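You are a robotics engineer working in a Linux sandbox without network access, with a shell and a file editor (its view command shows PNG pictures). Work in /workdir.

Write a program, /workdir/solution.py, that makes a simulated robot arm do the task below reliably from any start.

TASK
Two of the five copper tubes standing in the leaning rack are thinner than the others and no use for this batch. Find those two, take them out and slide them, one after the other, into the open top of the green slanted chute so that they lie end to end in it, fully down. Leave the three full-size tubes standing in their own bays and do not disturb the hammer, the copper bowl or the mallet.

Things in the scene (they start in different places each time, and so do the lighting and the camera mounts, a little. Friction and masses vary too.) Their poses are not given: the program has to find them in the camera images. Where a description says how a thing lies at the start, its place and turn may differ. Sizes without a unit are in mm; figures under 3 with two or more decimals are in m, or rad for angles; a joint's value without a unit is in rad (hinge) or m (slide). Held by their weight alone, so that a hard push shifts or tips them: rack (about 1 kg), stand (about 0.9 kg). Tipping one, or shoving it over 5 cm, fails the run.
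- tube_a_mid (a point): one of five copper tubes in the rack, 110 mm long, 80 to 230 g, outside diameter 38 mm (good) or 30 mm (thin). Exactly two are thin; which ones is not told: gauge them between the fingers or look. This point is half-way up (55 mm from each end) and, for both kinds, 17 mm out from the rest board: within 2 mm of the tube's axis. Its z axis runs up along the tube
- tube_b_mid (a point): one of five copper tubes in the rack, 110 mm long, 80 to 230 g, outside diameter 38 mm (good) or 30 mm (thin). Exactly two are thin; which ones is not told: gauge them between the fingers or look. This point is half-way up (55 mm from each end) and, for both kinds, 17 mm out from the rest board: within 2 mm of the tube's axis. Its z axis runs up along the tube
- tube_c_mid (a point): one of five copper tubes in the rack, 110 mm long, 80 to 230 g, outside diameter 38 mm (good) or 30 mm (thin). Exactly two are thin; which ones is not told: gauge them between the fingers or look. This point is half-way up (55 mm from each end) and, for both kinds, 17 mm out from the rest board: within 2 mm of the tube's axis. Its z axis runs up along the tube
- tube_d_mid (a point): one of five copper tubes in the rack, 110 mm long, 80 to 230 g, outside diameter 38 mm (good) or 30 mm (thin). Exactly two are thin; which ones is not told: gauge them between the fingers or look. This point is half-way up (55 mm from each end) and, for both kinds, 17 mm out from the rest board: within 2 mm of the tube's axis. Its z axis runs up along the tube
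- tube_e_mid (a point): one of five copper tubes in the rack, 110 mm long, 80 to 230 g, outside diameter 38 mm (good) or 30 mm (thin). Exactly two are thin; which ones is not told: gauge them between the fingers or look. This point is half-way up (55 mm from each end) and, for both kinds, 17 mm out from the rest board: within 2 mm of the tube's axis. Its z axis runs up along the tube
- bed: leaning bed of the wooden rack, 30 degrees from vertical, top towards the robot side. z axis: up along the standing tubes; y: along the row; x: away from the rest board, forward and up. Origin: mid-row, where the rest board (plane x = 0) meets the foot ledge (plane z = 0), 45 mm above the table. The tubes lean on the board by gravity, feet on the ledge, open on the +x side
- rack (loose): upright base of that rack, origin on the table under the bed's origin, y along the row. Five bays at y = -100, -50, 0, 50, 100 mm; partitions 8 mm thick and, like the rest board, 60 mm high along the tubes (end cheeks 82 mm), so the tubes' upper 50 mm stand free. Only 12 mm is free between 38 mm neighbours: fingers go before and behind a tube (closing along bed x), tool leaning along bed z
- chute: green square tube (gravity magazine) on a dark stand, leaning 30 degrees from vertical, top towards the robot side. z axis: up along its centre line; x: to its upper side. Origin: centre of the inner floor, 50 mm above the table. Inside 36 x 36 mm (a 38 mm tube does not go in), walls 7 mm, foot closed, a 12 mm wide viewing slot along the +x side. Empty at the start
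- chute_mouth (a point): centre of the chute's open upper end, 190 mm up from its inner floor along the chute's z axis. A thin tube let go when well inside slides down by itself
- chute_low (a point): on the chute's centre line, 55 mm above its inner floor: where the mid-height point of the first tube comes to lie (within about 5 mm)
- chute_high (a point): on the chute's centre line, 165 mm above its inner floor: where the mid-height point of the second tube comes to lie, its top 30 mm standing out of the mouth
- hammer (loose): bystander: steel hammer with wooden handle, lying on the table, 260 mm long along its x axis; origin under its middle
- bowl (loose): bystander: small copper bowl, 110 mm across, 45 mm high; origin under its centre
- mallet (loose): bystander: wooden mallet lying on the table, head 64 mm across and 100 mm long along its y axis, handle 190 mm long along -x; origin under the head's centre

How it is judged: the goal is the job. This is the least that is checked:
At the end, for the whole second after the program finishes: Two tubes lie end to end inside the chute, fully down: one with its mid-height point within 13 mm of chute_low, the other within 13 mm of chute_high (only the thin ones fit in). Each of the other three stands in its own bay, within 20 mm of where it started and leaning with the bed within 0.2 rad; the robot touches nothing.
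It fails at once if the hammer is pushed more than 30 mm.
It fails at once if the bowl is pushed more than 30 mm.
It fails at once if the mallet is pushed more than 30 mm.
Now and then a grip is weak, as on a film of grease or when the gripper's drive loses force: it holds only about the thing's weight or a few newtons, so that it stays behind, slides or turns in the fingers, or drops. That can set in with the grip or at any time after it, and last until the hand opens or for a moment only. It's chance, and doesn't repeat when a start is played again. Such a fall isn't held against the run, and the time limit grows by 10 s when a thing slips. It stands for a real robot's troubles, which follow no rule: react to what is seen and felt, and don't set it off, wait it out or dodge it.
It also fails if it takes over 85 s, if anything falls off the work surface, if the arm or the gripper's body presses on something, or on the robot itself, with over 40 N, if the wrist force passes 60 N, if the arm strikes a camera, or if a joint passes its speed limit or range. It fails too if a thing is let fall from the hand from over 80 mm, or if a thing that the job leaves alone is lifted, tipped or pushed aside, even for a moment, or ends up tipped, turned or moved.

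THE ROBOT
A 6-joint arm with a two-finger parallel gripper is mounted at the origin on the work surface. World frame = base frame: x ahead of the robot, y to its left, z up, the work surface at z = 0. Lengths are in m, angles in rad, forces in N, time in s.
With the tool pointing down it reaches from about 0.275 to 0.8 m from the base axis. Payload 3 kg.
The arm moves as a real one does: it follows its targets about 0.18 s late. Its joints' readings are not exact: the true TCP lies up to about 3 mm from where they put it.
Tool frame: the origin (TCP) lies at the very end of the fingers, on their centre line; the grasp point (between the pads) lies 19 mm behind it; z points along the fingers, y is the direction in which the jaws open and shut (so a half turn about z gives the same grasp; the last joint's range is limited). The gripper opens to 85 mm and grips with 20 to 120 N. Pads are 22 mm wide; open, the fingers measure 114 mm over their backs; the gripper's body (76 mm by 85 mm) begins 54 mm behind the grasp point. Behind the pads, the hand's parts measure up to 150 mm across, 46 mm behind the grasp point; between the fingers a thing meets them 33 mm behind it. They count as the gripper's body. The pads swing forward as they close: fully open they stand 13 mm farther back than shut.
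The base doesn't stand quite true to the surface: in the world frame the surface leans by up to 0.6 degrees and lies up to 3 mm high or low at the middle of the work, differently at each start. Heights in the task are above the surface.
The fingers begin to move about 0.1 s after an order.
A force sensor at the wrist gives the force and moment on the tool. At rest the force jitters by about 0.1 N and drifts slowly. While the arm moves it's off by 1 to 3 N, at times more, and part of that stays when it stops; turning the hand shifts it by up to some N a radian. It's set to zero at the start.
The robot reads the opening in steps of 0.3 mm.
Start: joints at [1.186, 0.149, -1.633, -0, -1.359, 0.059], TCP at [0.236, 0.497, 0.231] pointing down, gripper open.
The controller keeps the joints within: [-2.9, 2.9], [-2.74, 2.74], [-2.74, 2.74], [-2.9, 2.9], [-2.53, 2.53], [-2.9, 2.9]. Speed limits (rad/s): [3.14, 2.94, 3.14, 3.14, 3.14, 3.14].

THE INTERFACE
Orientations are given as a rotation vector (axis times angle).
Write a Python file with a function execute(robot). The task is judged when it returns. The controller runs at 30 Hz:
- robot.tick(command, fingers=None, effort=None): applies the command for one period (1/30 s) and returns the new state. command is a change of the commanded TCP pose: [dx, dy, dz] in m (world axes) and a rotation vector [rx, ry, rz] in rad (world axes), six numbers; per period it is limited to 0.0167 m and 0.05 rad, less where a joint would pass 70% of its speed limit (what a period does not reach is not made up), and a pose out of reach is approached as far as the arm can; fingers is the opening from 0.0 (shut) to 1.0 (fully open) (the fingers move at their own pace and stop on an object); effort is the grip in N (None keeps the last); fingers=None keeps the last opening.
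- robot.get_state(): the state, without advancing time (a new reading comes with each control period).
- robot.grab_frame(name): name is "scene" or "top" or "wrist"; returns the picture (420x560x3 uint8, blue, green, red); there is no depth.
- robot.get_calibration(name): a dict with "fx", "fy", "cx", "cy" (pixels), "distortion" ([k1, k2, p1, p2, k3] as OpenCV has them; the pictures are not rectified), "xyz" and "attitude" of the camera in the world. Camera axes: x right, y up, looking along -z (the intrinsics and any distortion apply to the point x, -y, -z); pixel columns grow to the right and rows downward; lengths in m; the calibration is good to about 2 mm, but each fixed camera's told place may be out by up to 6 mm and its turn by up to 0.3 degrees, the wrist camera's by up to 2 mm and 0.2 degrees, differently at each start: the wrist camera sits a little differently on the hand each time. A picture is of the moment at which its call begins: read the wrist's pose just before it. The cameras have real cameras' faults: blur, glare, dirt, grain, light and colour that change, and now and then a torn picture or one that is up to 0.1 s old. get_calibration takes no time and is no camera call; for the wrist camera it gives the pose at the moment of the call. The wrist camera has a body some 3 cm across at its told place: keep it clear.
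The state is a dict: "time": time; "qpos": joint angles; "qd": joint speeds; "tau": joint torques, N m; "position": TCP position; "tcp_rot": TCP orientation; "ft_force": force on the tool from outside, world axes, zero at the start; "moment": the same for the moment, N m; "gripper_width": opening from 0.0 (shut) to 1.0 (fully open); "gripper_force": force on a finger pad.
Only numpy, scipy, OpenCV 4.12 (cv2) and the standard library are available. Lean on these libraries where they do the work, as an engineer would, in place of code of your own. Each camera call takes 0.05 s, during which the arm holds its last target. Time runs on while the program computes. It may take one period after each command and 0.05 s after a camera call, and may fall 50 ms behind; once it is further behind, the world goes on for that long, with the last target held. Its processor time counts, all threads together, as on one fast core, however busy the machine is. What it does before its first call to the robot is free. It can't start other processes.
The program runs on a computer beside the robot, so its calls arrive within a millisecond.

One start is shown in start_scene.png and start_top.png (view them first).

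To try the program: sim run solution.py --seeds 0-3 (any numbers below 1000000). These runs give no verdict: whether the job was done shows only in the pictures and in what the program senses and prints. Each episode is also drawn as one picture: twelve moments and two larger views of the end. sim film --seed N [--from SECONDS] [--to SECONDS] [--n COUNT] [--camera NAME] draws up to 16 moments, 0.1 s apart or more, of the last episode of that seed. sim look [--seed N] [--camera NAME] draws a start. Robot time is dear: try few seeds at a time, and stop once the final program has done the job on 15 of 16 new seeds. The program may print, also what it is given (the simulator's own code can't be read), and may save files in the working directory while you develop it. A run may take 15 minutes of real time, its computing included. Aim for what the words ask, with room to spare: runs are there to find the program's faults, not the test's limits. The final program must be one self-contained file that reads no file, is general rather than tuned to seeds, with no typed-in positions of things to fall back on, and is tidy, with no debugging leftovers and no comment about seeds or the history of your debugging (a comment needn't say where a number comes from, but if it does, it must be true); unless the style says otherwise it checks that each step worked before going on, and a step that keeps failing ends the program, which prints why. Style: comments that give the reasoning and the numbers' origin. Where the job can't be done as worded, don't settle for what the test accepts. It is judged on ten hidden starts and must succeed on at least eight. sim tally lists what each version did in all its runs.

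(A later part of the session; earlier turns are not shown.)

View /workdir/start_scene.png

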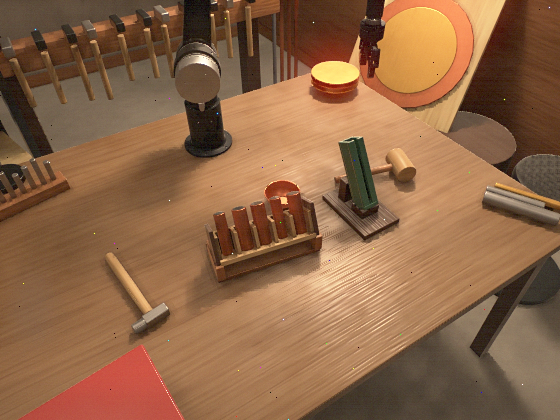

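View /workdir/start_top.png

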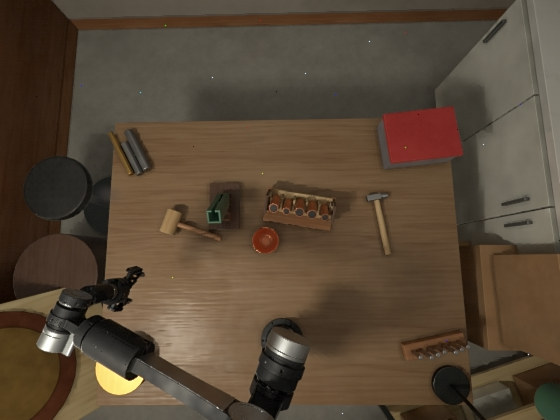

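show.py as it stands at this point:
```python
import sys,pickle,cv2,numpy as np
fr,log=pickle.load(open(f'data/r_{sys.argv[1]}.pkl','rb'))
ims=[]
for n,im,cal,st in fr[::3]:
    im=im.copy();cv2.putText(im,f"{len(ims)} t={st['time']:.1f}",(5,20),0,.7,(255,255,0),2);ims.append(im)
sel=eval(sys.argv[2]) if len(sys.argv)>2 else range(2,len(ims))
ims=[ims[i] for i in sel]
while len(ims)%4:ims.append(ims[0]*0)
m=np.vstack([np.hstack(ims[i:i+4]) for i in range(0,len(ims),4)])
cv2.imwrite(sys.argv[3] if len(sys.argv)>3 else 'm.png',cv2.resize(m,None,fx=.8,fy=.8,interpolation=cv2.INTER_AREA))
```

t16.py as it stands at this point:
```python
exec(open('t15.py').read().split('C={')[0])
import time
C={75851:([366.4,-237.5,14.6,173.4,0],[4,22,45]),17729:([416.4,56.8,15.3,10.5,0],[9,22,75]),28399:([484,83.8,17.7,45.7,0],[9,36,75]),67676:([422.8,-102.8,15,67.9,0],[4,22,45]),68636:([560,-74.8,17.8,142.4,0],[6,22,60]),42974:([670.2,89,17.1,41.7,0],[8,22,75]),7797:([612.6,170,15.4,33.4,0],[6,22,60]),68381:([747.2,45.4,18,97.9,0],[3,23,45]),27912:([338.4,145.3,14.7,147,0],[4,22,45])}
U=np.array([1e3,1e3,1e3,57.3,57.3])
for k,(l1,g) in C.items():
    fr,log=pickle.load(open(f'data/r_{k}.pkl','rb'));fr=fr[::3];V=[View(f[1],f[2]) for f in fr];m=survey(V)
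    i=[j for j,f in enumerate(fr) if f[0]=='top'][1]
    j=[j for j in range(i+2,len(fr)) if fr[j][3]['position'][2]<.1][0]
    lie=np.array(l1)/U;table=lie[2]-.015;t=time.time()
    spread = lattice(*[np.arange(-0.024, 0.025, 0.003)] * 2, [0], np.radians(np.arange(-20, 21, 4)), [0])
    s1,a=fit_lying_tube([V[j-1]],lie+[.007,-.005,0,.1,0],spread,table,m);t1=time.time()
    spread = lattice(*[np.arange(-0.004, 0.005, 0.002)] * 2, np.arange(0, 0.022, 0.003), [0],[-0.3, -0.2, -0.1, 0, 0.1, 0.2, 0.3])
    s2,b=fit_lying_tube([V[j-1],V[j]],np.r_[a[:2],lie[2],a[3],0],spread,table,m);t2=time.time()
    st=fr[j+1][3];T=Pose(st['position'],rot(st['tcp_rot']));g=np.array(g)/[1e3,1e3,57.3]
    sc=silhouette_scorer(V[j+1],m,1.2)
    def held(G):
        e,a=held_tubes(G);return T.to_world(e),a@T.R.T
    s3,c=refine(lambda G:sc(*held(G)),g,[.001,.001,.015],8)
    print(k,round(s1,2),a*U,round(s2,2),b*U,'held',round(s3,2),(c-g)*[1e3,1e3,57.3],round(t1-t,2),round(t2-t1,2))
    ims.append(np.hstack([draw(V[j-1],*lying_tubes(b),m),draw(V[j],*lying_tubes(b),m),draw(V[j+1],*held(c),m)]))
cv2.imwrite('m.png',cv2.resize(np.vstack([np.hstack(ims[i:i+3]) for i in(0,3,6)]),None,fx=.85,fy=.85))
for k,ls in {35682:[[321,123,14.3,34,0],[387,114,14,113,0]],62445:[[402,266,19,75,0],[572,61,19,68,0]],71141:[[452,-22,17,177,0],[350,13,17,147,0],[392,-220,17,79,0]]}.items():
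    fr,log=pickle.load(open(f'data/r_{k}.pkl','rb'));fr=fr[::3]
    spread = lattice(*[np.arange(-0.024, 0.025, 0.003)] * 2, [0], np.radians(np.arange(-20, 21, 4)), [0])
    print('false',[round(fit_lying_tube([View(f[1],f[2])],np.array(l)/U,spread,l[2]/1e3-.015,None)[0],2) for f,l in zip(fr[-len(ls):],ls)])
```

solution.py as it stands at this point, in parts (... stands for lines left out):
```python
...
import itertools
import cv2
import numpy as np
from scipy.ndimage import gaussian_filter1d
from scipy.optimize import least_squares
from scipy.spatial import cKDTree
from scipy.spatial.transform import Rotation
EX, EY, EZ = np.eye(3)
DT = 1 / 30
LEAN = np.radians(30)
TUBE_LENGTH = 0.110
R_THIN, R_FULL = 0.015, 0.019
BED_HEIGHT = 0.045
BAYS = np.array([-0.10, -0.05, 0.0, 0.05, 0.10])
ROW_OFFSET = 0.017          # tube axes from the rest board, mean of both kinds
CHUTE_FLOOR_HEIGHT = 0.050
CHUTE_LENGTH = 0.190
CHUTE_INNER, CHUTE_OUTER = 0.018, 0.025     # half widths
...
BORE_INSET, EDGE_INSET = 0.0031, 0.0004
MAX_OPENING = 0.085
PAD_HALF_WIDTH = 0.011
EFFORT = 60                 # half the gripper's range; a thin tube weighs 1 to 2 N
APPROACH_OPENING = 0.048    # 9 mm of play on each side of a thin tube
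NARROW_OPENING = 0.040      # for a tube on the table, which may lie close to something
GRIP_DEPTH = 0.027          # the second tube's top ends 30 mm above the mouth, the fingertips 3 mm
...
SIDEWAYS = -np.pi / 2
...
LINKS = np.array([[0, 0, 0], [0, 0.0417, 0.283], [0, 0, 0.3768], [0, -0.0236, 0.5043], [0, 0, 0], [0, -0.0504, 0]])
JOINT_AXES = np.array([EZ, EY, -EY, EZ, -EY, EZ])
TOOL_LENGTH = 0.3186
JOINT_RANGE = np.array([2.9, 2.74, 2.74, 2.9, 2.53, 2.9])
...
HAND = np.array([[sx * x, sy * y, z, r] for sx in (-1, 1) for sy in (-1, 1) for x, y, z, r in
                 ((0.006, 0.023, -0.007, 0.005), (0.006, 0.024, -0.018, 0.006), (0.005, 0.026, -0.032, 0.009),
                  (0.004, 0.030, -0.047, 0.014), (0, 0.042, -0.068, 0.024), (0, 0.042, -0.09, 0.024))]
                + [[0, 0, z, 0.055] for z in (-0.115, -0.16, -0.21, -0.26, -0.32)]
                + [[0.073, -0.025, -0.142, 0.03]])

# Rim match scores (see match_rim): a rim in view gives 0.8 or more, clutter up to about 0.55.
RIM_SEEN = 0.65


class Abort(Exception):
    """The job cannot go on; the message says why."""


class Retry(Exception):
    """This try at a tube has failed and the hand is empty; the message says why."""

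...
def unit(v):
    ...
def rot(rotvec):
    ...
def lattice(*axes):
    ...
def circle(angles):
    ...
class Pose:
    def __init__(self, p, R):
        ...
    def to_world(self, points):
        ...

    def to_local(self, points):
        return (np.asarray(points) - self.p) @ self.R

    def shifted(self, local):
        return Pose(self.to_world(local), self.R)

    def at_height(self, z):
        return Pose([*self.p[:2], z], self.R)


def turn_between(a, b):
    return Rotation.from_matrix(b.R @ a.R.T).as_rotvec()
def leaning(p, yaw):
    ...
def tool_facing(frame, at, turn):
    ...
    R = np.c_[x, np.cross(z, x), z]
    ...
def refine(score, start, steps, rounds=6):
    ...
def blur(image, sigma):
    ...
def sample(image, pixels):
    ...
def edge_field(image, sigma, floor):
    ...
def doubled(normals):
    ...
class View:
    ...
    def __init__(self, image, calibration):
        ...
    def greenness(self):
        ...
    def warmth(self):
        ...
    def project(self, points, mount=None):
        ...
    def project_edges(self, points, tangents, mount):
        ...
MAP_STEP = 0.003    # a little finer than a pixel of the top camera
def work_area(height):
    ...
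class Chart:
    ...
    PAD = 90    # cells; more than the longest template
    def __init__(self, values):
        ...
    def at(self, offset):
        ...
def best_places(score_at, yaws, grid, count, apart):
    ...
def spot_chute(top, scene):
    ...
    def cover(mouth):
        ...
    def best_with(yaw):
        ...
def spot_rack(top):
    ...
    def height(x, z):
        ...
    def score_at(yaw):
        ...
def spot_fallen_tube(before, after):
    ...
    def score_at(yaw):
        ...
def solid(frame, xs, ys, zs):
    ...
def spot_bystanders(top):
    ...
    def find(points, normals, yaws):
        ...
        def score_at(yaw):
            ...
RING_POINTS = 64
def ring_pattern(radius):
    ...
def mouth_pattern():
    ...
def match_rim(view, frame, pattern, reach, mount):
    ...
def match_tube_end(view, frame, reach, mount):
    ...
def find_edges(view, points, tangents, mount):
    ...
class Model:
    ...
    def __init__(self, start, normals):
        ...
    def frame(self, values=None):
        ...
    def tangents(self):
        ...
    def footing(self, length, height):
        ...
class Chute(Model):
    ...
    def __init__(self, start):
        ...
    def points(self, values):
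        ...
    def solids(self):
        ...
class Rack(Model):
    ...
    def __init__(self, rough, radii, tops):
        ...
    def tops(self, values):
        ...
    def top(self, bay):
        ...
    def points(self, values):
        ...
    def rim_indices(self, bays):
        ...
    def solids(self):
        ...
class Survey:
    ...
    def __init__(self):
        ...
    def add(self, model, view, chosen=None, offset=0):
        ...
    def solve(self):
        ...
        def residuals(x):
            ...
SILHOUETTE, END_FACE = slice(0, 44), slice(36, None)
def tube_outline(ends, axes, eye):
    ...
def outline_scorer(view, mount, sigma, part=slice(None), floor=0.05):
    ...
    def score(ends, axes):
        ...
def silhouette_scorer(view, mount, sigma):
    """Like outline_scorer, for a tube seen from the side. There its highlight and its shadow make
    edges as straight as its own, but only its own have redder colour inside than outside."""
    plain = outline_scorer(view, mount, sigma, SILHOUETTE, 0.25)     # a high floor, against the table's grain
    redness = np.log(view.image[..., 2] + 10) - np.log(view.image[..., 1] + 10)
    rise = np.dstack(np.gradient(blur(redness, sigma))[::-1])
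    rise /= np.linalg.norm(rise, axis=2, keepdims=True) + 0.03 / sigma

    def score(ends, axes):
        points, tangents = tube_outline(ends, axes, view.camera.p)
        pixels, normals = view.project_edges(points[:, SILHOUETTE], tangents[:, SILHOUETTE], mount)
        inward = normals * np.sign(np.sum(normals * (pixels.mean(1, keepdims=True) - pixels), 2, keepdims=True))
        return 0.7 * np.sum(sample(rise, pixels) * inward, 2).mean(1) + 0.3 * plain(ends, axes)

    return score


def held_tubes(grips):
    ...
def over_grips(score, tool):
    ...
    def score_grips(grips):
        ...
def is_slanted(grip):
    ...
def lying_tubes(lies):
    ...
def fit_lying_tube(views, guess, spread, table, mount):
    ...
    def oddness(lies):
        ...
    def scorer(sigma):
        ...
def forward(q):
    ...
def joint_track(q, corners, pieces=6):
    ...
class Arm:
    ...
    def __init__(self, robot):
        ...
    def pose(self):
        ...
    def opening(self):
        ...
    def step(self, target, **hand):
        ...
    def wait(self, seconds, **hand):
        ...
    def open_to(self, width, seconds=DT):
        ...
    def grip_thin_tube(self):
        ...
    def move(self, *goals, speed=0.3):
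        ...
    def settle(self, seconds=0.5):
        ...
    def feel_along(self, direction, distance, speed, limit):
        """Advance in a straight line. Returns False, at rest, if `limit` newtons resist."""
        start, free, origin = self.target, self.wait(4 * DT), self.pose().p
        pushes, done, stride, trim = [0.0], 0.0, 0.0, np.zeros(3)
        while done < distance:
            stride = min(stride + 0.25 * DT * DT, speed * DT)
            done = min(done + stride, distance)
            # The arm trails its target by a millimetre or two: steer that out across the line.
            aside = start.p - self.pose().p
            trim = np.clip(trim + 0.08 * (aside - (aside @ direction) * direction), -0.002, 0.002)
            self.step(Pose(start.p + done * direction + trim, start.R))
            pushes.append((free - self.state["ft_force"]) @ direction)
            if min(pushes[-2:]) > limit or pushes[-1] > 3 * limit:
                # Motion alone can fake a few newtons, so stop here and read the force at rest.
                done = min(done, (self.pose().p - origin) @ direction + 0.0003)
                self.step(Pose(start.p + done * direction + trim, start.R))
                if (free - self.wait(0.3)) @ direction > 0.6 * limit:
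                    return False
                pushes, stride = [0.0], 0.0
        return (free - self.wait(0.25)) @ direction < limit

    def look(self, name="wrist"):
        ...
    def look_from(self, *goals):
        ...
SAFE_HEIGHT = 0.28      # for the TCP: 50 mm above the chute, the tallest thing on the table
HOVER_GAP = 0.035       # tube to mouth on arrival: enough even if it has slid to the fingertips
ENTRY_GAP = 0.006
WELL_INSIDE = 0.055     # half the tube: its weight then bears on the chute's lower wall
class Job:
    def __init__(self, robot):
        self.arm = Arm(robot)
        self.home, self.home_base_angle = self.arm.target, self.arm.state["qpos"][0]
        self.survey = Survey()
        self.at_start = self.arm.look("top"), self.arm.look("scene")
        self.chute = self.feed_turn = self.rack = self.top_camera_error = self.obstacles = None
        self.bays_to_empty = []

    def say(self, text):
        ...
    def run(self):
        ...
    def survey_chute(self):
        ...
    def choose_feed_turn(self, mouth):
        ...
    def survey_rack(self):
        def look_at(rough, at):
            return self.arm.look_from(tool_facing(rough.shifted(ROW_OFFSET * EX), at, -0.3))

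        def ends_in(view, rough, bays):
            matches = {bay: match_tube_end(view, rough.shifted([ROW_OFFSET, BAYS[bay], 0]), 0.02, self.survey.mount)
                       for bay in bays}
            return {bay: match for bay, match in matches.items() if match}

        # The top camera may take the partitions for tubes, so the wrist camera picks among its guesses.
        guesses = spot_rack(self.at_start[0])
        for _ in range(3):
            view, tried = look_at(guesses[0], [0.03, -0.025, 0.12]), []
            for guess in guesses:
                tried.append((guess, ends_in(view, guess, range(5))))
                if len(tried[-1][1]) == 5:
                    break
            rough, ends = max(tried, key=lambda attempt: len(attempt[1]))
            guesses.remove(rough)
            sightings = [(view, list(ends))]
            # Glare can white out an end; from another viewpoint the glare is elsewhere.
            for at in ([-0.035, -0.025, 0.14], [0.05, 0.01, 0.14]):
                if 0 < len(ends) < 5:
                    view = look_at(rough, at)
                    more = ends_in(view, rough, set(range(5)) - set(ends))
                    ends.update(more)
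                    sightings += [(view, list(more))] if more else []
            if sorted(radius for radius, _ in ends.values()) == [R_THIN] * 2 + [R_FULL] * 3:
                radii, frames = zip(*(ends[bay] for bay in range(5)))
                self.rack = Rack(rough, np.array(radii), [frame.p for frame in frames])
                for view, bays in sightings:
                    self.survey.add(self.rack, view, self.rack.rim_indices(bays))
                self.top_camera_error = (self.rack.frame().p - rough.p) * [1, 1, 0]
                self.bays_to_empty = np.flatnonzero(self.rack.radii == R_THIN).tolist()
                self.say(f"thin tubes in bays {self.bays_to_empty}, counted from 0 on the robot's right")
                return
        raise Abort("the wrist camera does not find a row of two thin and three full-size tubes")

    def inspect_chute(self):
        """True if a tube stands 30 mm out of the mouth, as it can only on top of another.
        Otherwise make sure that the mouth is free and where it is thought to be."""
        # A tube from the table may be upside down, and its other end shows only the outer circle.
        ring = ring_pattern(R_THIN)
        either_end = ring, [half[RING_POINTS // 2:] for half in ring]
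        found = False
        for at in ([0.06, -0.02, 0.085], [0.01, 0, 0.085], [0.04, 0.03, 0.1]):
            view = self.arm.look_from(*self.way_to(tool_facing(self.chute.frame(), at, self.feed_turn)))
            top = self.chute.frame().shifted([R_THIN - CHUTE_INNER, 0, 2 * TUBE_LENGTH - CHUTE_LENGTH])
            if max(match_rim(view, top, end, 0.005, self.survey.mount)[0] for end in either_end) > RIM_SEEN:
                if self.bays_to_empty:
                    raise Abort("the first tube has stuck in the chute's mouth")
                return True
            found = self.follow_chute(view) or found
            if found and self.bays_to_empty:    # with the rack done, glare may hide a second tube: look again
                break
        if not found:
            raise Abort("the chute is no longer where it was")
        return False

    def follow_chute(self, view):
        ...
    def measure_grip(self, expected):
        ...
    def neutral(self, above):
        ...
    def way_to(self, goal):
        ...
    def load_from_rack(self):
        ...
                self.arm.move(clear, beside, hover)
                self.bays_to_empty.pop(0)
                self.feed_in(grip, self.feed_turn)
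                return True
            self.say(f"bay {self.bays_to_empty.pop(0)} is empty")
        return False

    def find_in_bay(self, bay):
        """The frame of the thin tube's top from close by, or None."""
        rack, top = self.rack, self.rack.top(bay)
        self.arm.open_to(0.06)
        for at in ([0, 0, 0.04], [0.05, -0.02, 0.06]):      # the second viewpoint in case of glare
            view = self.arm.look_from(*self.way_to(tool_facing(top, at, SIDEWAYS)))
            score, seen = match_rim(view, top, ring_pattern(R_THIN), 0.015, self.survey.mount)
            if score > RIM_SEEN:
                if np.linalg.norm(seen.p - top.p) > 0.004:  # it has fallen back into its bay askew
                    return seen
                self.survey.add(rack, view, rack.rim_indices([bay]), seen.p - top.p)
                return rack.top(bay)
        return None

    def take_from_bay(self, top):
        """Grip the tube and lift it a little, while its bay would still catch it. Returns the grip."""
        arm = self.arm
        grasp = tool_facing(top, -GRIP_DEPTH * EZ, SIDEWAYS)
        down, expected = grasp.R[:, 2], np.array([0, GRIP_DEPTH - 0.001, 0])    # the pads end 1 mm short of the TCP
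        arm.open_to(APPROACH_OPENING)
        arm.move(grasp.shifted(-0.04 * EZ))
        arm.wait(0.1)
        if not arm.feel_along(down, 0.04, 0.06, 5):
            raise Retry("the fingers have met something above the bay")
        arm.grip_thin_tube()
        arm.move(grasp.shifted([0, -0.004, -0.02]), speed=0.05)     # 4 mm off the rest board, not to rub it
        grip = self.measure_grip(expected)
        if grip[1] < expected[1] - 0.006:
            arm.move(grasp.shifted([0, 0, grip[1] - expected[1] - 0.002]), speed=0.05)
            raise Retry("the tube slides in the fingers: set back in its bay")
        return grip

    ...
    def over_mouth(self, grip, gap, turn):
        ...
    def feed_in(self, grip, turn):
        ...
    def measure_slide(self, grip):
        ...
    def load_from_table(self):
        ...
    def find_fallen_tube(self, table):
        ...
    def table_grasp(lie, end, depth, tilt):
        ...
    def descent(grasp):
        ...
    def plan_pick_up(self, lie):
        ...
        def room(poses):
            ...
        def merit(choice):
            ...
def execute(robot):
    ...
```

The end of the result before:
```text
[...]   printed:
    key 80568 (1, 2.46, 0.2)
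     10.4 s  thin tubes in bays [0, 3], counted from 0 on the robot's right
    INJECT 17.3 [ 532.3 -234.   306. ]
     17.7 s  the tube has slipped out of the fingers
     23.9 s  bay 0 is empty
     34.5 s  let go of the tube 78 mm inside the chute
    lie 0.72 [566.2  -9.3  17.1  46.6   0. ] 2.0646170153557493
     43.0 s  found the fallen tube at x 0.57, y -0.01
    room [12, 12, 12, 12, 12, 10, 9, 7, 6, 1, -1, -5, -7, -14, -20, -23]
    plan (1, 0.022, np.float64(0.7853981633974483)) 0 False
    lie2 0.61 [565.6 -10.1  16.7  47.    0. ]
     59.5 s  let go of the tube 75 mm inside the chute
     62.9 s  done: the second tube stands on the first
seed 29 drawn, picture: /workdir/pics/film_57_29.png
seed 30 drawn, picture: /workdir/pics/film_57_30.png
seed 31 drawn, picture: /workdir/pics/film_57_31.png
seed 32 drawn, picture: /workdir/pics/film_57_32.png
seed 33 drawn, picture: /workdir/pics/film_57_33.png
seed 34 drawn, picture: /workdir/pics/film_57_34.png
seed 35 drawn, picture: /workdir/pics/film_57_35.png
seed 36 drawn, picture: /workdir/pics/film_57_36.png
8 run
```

```bash
cd /workdir; python3 show.py 4282 "[0,1,5,6,7,8,9,10]"; python3 - <<'E'
from solution import *
import pickle
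fr,log=pickle.load(open('data/r_4282.pkl','rb'));V=[View(f[1],f[2]) for f in fr[::3]]
R=spot_rack(V[0]);print([(r.p.round(3),round(np.degrees(np.arctan2(r.R[1,0],r.R[0,0])))) for r in R])
for v in V[5:8]:
 for r0 in R[:2]:
  print([[round(match_rim(v,r0.shifted([.017,y,0]),ring_pattern(r),.02,None)[0],2) for r in(.015,.019)] for y in BAYS])
rows=[]
for k in (4468,56056):
    fr,log=pickle.load(open(f'data/r_{k}.pkl','rb'));fr=fr[::3]
    i=[j for j,f in enumerate(fr) if f[0]=='top'][1]
    rows.append(np.hstack([fr[i+2][1],fr[i+3][1]]))
    F=np.array([np.linalg.norm(l[2]['ft_force']) for l in log]);j=F.argmax();print(log[j][2]['time'],log[j][2]['position'],log[j][2]['qpos'],[l[2]['ft_force'].round().tolist() for l in log[j-5:j+3]])
cv2.imwrite('m2.png',np.vstack(rows))
E
```

View /workdir/m.png

View /workdir/m2.png

```text
[(array([ 0.567, -0.247,  0.14 ]), 3), (array([ 0.546, -0.232,  0.14 ]), 3), (array([ 0.573, -0.296,  0.14 ]), 6), (array([ 0.546, -0.28 ,  0.14 ]), 3), (array([ 0.576, -0.346,  0.14 ]), 3), (array([ 0.567, -0.196,  0.14 ]), 3)]
[[0.92, 0.41], [0.52, 0.89], [0.36, 0.56], [0.36, 0.24], [0.5, 0.93]]
[[0.91, 0.35], [0.52, 0.53], [0.18, 0.54], [0.25, 0.16], [0.48, 0.4]]
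[[0.86, 0.33], [0.29, 0.53], [0.14, 0.23], [0.36, 0.26], [0.51, 0.95]]
[[0.61, 0.31], [0.2, 0.15], [0.14, 0.15], [0.28, 0.24], [0.4, 0.39]]
[[0.9, 0.4], [0.45, 0.93], [0.56, 0.91], [0.56, 0.36], [0.5, 0.89]]
[[0.85, 0.39], [0.5, 0.71], [0.48, 0.69], [0.5, 0.3], [0.48, 0.58]]
59.6833 [0.46981459 0.17836231 0.02918673] [ 4.28171755e-01  2.57940232e-01 -1.94915979e+00 -1.75529833e-03
 -9.35513761e-01  1.71859245e+00] [[-7.0, -2.0, 46.0], [-7.0, -2.0, 46.0], [-7.0, -2.0, 46.0], [-7.0, -2.0, 46.0], [-7.0, -2.0, 46.0], [-7.0, -2.0, 46.0], [-7.0, -2.0, 46.0], [-7.0, -2.0, 46.0]]
54.95 [0.44147907 0.26184362 0.02573297] [ 0.55847197  0.12201064 -2.1350377   0.10764298 -0.63105109 -0.32626762] [[0.0, 1.0, -0.0], [0.0, 1.0, -0.0], [-2.0, -1.0, 7.0], [-5.0, -4.0, 19.0], [-6.0, -5.0, 26.0], [-7.0, -5.0, 29.0], [-5.0, -5.0, 22.0], [-2.0, -3.0, 22.0]]
```

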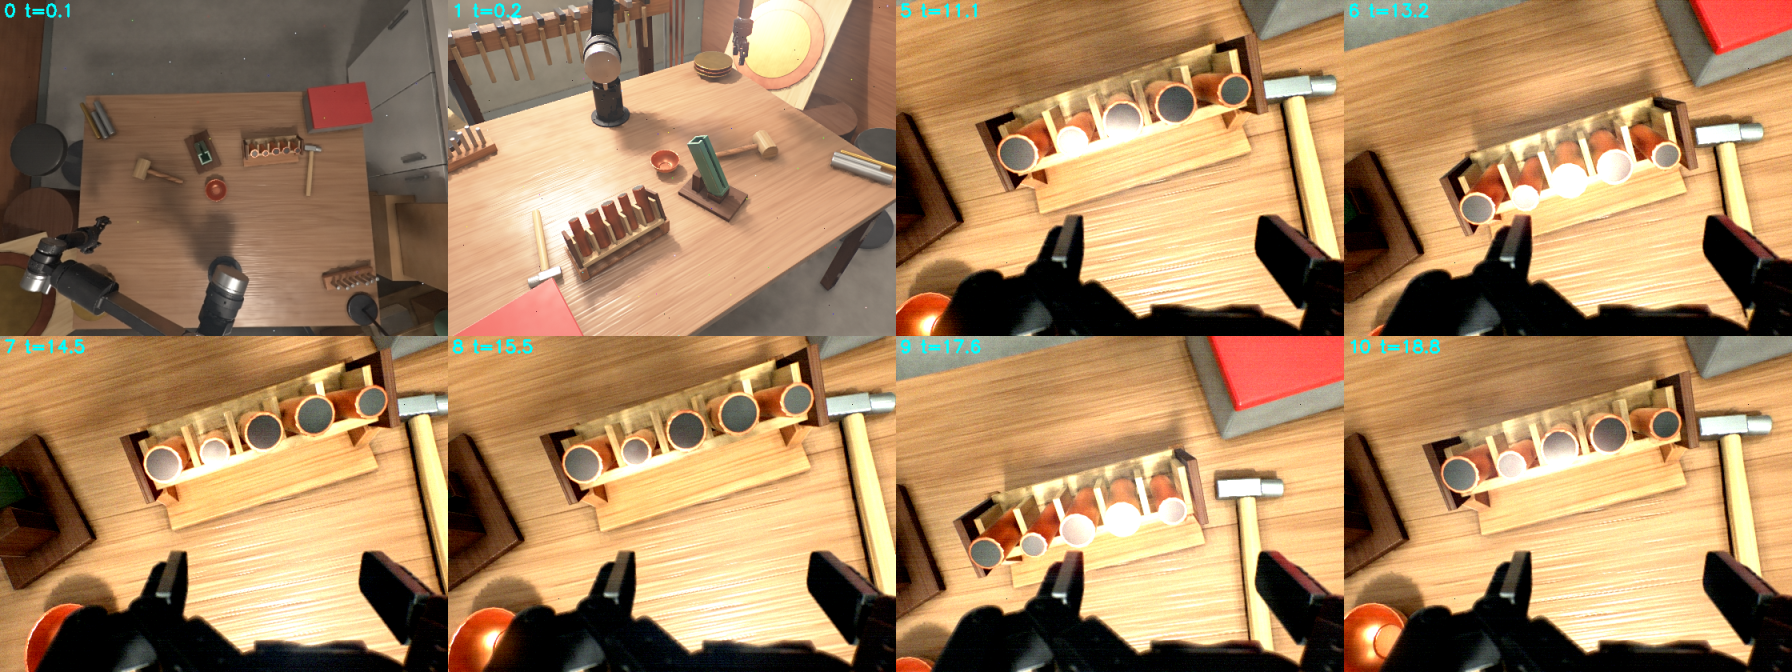

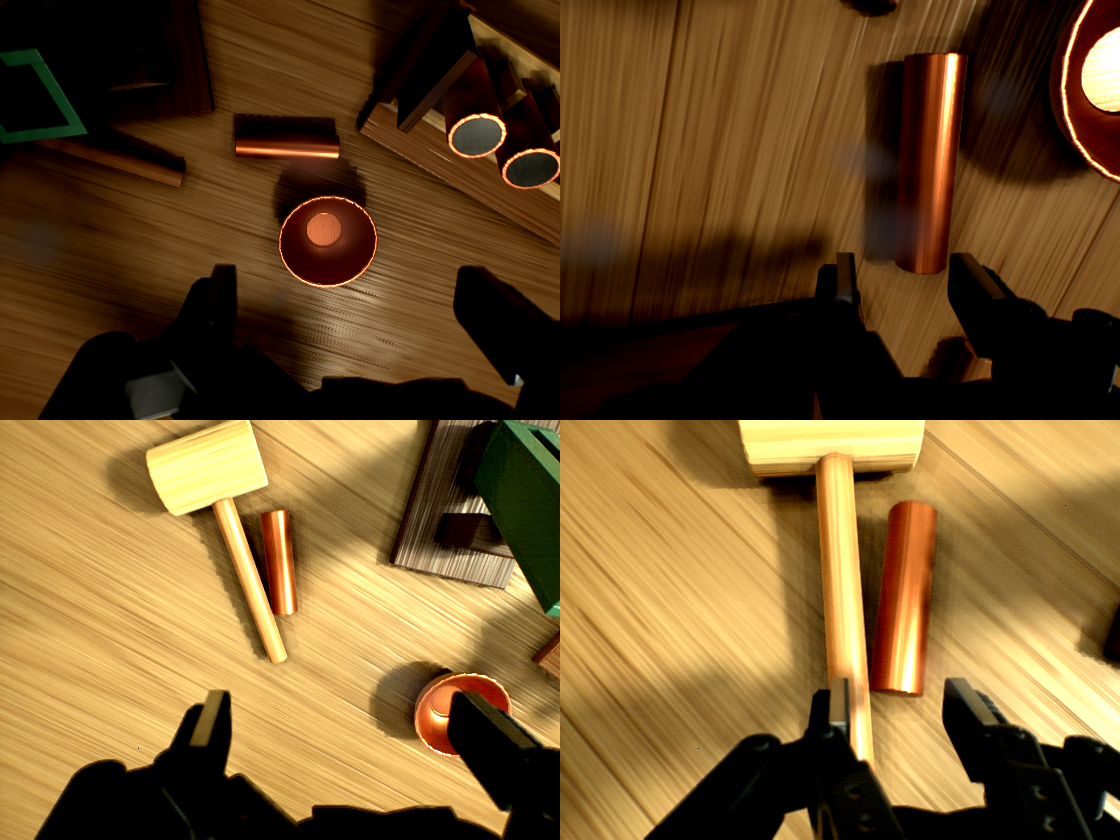

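```bash
cd /workdir; cat > t17.py <<'E'
exec(open('t15.py').read().split('C={')[0])
U=np.array([1e3,1e3,1e3,57.3,57.3])
fr,log=pickle.load(open(f'data/r_4468.pkl','rb'));fr=fr[::3];V=[View(f[1],f[2]) for f in fr];m=survey(V)
I=[j for j,f in enumerate(fr) if f[0]=='top'][1:4]
for i,l in zip(I,([484.2,150.8,18.1,105.5,0],[478.6,150.3,18.1,105.5,0],[472.9,148.1,18.1,105.5,0])):
    l=np.array(l)/U
    for j in (i+2,i+3):
        ims.append(draw(V[j],*lying_tubes(l),m));print(fr[j][3]['time'],fr[j][3]['position']*1e3)
cv2.imwrite('m.png',np.hstack(ims))
E
python3 t17.py; sim film --seed 31 --from 42 --to 50 --n 12 --camera wrist
```

View /workdir/m.png

```text
42.6 [456.8 120.7 280.7]
46.5333 [476.3 182.8  68.1]
54.1583 [450.1 120.9 280.6]
57.4333 [470.8 182.9  68. ]
64.9667 [444.5 120.4 280.7]
68.15 [465.1 180.6  68. ]
picture: /workdir/pics/part_2_31.png
```

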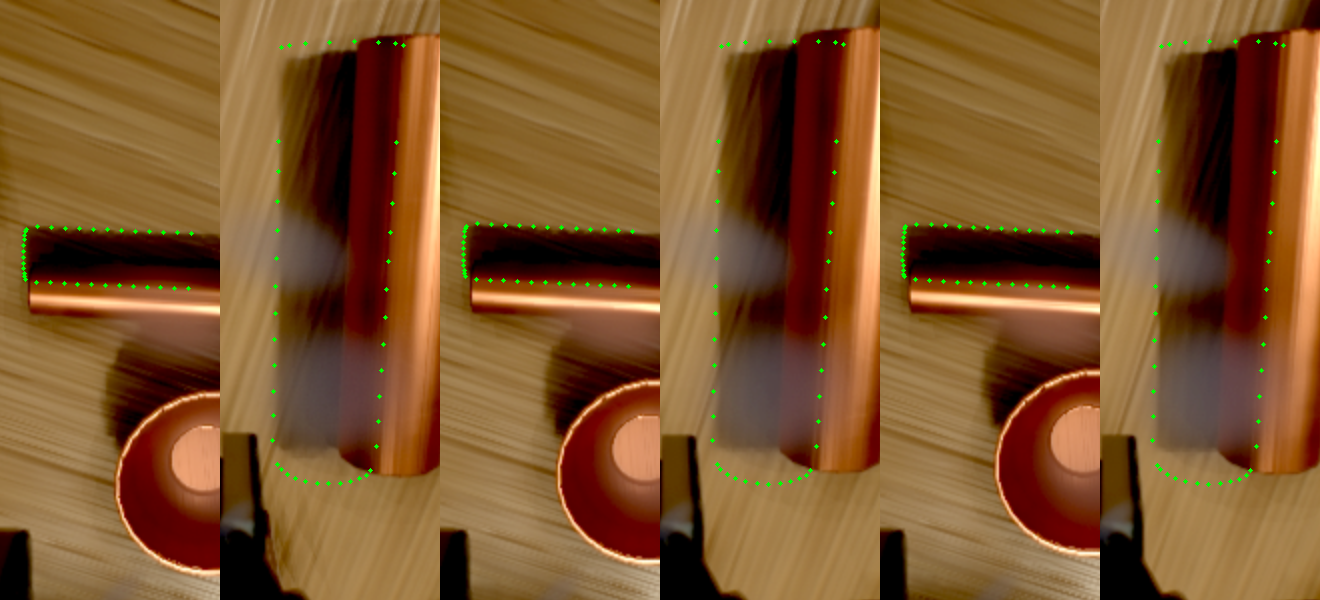

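```bash
cd /workdir; python3 - <<'E'
s=open('/workdir/solution.py').read()
def rep(a,b):
    global s
    assert s.count(a)==1,(s.count(a),a)
    s=s.replace(a,b)
rep('''    redness = np.log(view.image[..., 2] + 10) - np.log(view.image[..., 1] + 10)
    rise = np.dstack(np.gradient(blur(redness, sigma))[::-1])
    rise /= np.linalg.norm(rise, axis=2, keepdims=True) + 0.03 / sigma
''','''    _, green, red = cv2.split(view.image)
    table_red, table_green = np.percentile(red, 70), np.percentile(green, 70)    # the table fills most of the view
    redness = red / table_red - green / table_green     # about 0 on the table, lit or shaded
    rise = np.dstack(np.gradient(blur(redness, sigma))[::-1])
    rise /= np.linalg.norm(rise, axis=2, keepdims=True) + 0.04 / sigma
''')
rep('''        start, free, origin = self.target, self.wait(4 * DT), self.pose().p
        pushes, done, stride, trim = [0.0], 0.0, 0.0, np.zeros(3)
''','''        start, free = self.target, self.wait(4 * DT)
        pushes, done, stride, trim, last_stop = [0.0], 0.0, 0.0, np.zeros(3), -np.inf
''')
rep('''                # Motion alone can fake a few newtons, so stop here and read the force at rest.
                done = min(done, (self.pose().p - origin) @ direction + 0.0003)
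                self.step(Pose(start.p + done * direction + trim, start.R))
                if (free - self.wait(0.3)) @ direction > 0.6 * limit:
                    return False
                pushes, stride = [0.0], 0.0
''','''                # Motion alone can fake a few newtons. A real obstacle is still felt at rest, or
                # is met again at the same place.
                done = min(done, (self.pose().p - start.p) @ direction)
                self.step(Pose(start.p + done * direction + trim, start.R))
                if (free - self.wait(0.3)) @ direction > 0.6 * limit or done < last_stop + 0.002:
                    return False
                pushes, stride, last_stop = [0.0], 0.0, done
''')
rep("arm.feel_along(down, 0.04, 0.06, 5)","arm.feel_along(down, 0.04, 0.045, 5)")
rep('''    def at_height(self, z):''','''    def tipped(self, local_rotvec):
        return Pose(self.p, self.R @ rot(local_rotvec))

    def at_height(self, z):''')
rep('''        def look_at(rough, at):
            return self.arm.look_from(tool_facing(rough.shifted(ROW_OFFSET * EX), at, -0.3))
''','''        def look_at(rough, tip):
            # From this far, and with the row across the picture, all five tubes are in view.
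            row = rough.shifted(ROW_OFFSET * EX).tipped(tip)
            return self.arm.look_from(tool_facing(row, [0.03, -0.025, 0.13], -0.3))
''')
rep("look_at(guesses[0], [0.03, -0.025, 0.12])","look_at(guesses[0], [0, 0, 0])")
rep('''            # Glare can white out an end; from another viewpoint the glare is elsewhere.
            for at in ([-0.035, -0.025, 0.14], [0.05, 0.01, 0.14]):
                if 0 < len(ends) < 5:
                    view = look_at(rough, at)
''','''            for tip in ([0, GLARE_DODGE, 0], [GLARE_DODGE, 0.1, 0], [-GLARE_DODGE, 0.1, 0]):
                if 0 < len(ends) < 5:
                    view = look_at(rough, tip)
''')
rep('''RIM_SEEN = 0.65
''','''RIM_SEEN = 0.65
# A flat tube end that mirrors a lamp is whited out; this change of viewing angle gets out of the glare.
GLARE_DODGE = 0.45
''')
s=s.replace("GLARE_DODGE","GLARE_ANGLE")
rep('''        for at in ([0.06, -0.02, 0.085], [0.01, 0, 0.085], [0.04, 0.03, 0.1]):
            view = self.arm.look_from(*self.way_to(tool_facing(self.chute.frame(), at, self.feed_turn)))
''','''        for at, tip in (([0.06, -0.02, 0.085], 0), ([0.01, 0, 0.085], 0), ([0.04, -0.02, 0.09], GLARE_ANGLE)):
            goal = tool_facing(self.chute.frame().tipped(tip * EY), at, self.feed_turn)
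            view = self.arm.look_from(*self.way_to(goal))
''')
a=s.index("    def find_in_bay");b=s.index("    def take_from_bay")
s=s[:a]+'''    def find_in_bay(self, bay):
        """The frame of the thin tube's top from close by, or None if the bay is empty."""
        rack, top = self.rack, self.rack.top(bay)
        untouched = bay not in self.bays_tried
        self.bays_tried.add(bay)
        self.arm.open_to(0.06)
        for at, tip in (([0, 0, 0.04], 0), ([0.03, -0.02, 0.07], GLARE_ANGLE)):
            view = self.arm.look_from(*self.way_to(tool_facing(top.tipped(tip * EY), at, SIDEWAYS)))
            score, seen = match_rim(view, top, ring_pattern(R_THIN), 0.015, self.survey.mount)
            if score > RIM_SEEN:
                if np.linalg.norm(seen.p - top.p) > 0.004:  # it has fallen back into its bay askew
                    return seen
                self.survey.add(rack, view, rack.rim_indices([bay]), seen.p - top.p)
                return rack.top(bay)
        return top if untouched else None   # hidden by glare, it is still where the survey saw it

'''+s[b:]
rep("        self.bays_to_empty = []\n","        self.bays_to_empty, self.bays_tried = [], set()\n")
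open('/workdir/solution.py','w').write(s)
t=open('t16.py').read()
t=t.replace("C={75851:([366.4,-237.5,14.6,173.4,0],[4,22,45]),17729:([416.4,56.8,15.3,10.5,0],[9,22,75]),","C={4468:([474,150,18.1,105.5,0],[12,22,90]),17729:([322.6,48.6,15.2,8.4,0],[12,22,90]),71141:([687.6,-84.6,17.9,164.6,0],[6,36,60]),80568:([566.2,-9.3,17.1,46.6,0],[4,22,45]),56056:([468.2,292.4,14.2,44.4,0],[6,22,60]),")
t=t.replace("for i in(0,3,6)","for i in(0,3,6,9)").replace(",71141:[[452,-22,17,177,0],[350,13,17,147,0],[392,-220,17,79,0]]",",7350:[[374,-97,18,177,0],[381,28,18,65,0],[314,-80,18,177,0]]").replace("fx=.85,fy=.85","fx=.7,fy=.7")
open('t16.py','w').write(t)
E
python3 t16.py
```

View /workdir/m.png

```text
4468 0.54 [483.6 150.2  18.1 105.5   0. ] 0.37 [483.8 149.1  18.1 105.8   0. ] held 0.02 [-1.7 -4.2  3.6] 0.99 0.7
17729 0.58 [320.7  47.9  15.2   8.2   0. ] 0.63 [320.7  47.5  15.2   8.2   0. ] held 0.54 [-1.3  0.   0.5] 0.44 0.8
71141 0.6 [687.4 -85.   17.9 164.6   0. ] 0.59 [687.2 -84.6  17.9 164.9   0. ] held 0.44 [-1.5 -1.3  1.2] 0.73 1.22
80568 0.6 [566.2  -9.7  17.1  46.5   0. ] 0.53 [565.8 -10.1  16.3  46.9   0. ] held 0.47 [-3.3  0.2  1.3] 0.39 0.98
56056 0.57 [476.5 280.5  14.2  37.    0. ] 0.54 [476.  280.   14.2  37.    0. ] held -0.04 [-2.2 -3.9 -3.6] 0.39 0.66
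28399 0.44 [484.4  83.6  17.7  45.4   0. ] 0.51 [487.8  86.2  28.3  44.4  13. ] held 0.42 [1.2 0.1 3.6] 0.64 0.65
67676 0.64 [ 428.1 -108.8   15.    69.     0. ] 0.53 [ 427.4 -109.8   12.1   69.     0. ] held 0.13 [ 0.7 -0.9  0.7] 0.41 0.66
68636 0.62 [559.8 -75.4  17.8 142.5   0. ] 0.59 [559.3 -74.6  17.  143.    0. ] held 0.38 [-3.8 -1.2  3.2] 0.39 0.67
42974 0.67 [670.8  89.   17.1  41.3   0. ] 0.66 [669.7  88.4  17.1  41.3   0. ] held 0.58 [-2.  -0.7  2.7] 0.46 0.71
7797 0.55 [609.8 175.2  15.4  32.8   0. ] 0.53 [607.6 174.   15.4  33.6   0. ] held 0.53 [-2.   0.1  1.4] 0.57 1.02
68381 0.52 [746.2  44.7  18.   96.8   0. ] 0.47 [746.2  44.4  18.   97.6   0. ] held 0.42 [-1.8 -0.3  0.7] 0.61 0.9
27912 0.48 [345.1 154.8  14.7 147.3   0. ] 0.46 [341.6 152.2  14.7 147.3   0. ] held 0.15 [-4.2 -2.2  1.2] 0.49 0.8
false [np.float64(0.28), np.float64(0.27)]
false [np.float64(0.28), np.float64(0.22)]
false [np.float64(0.15), np.float64(0.29), np.float64(0.12)]
```

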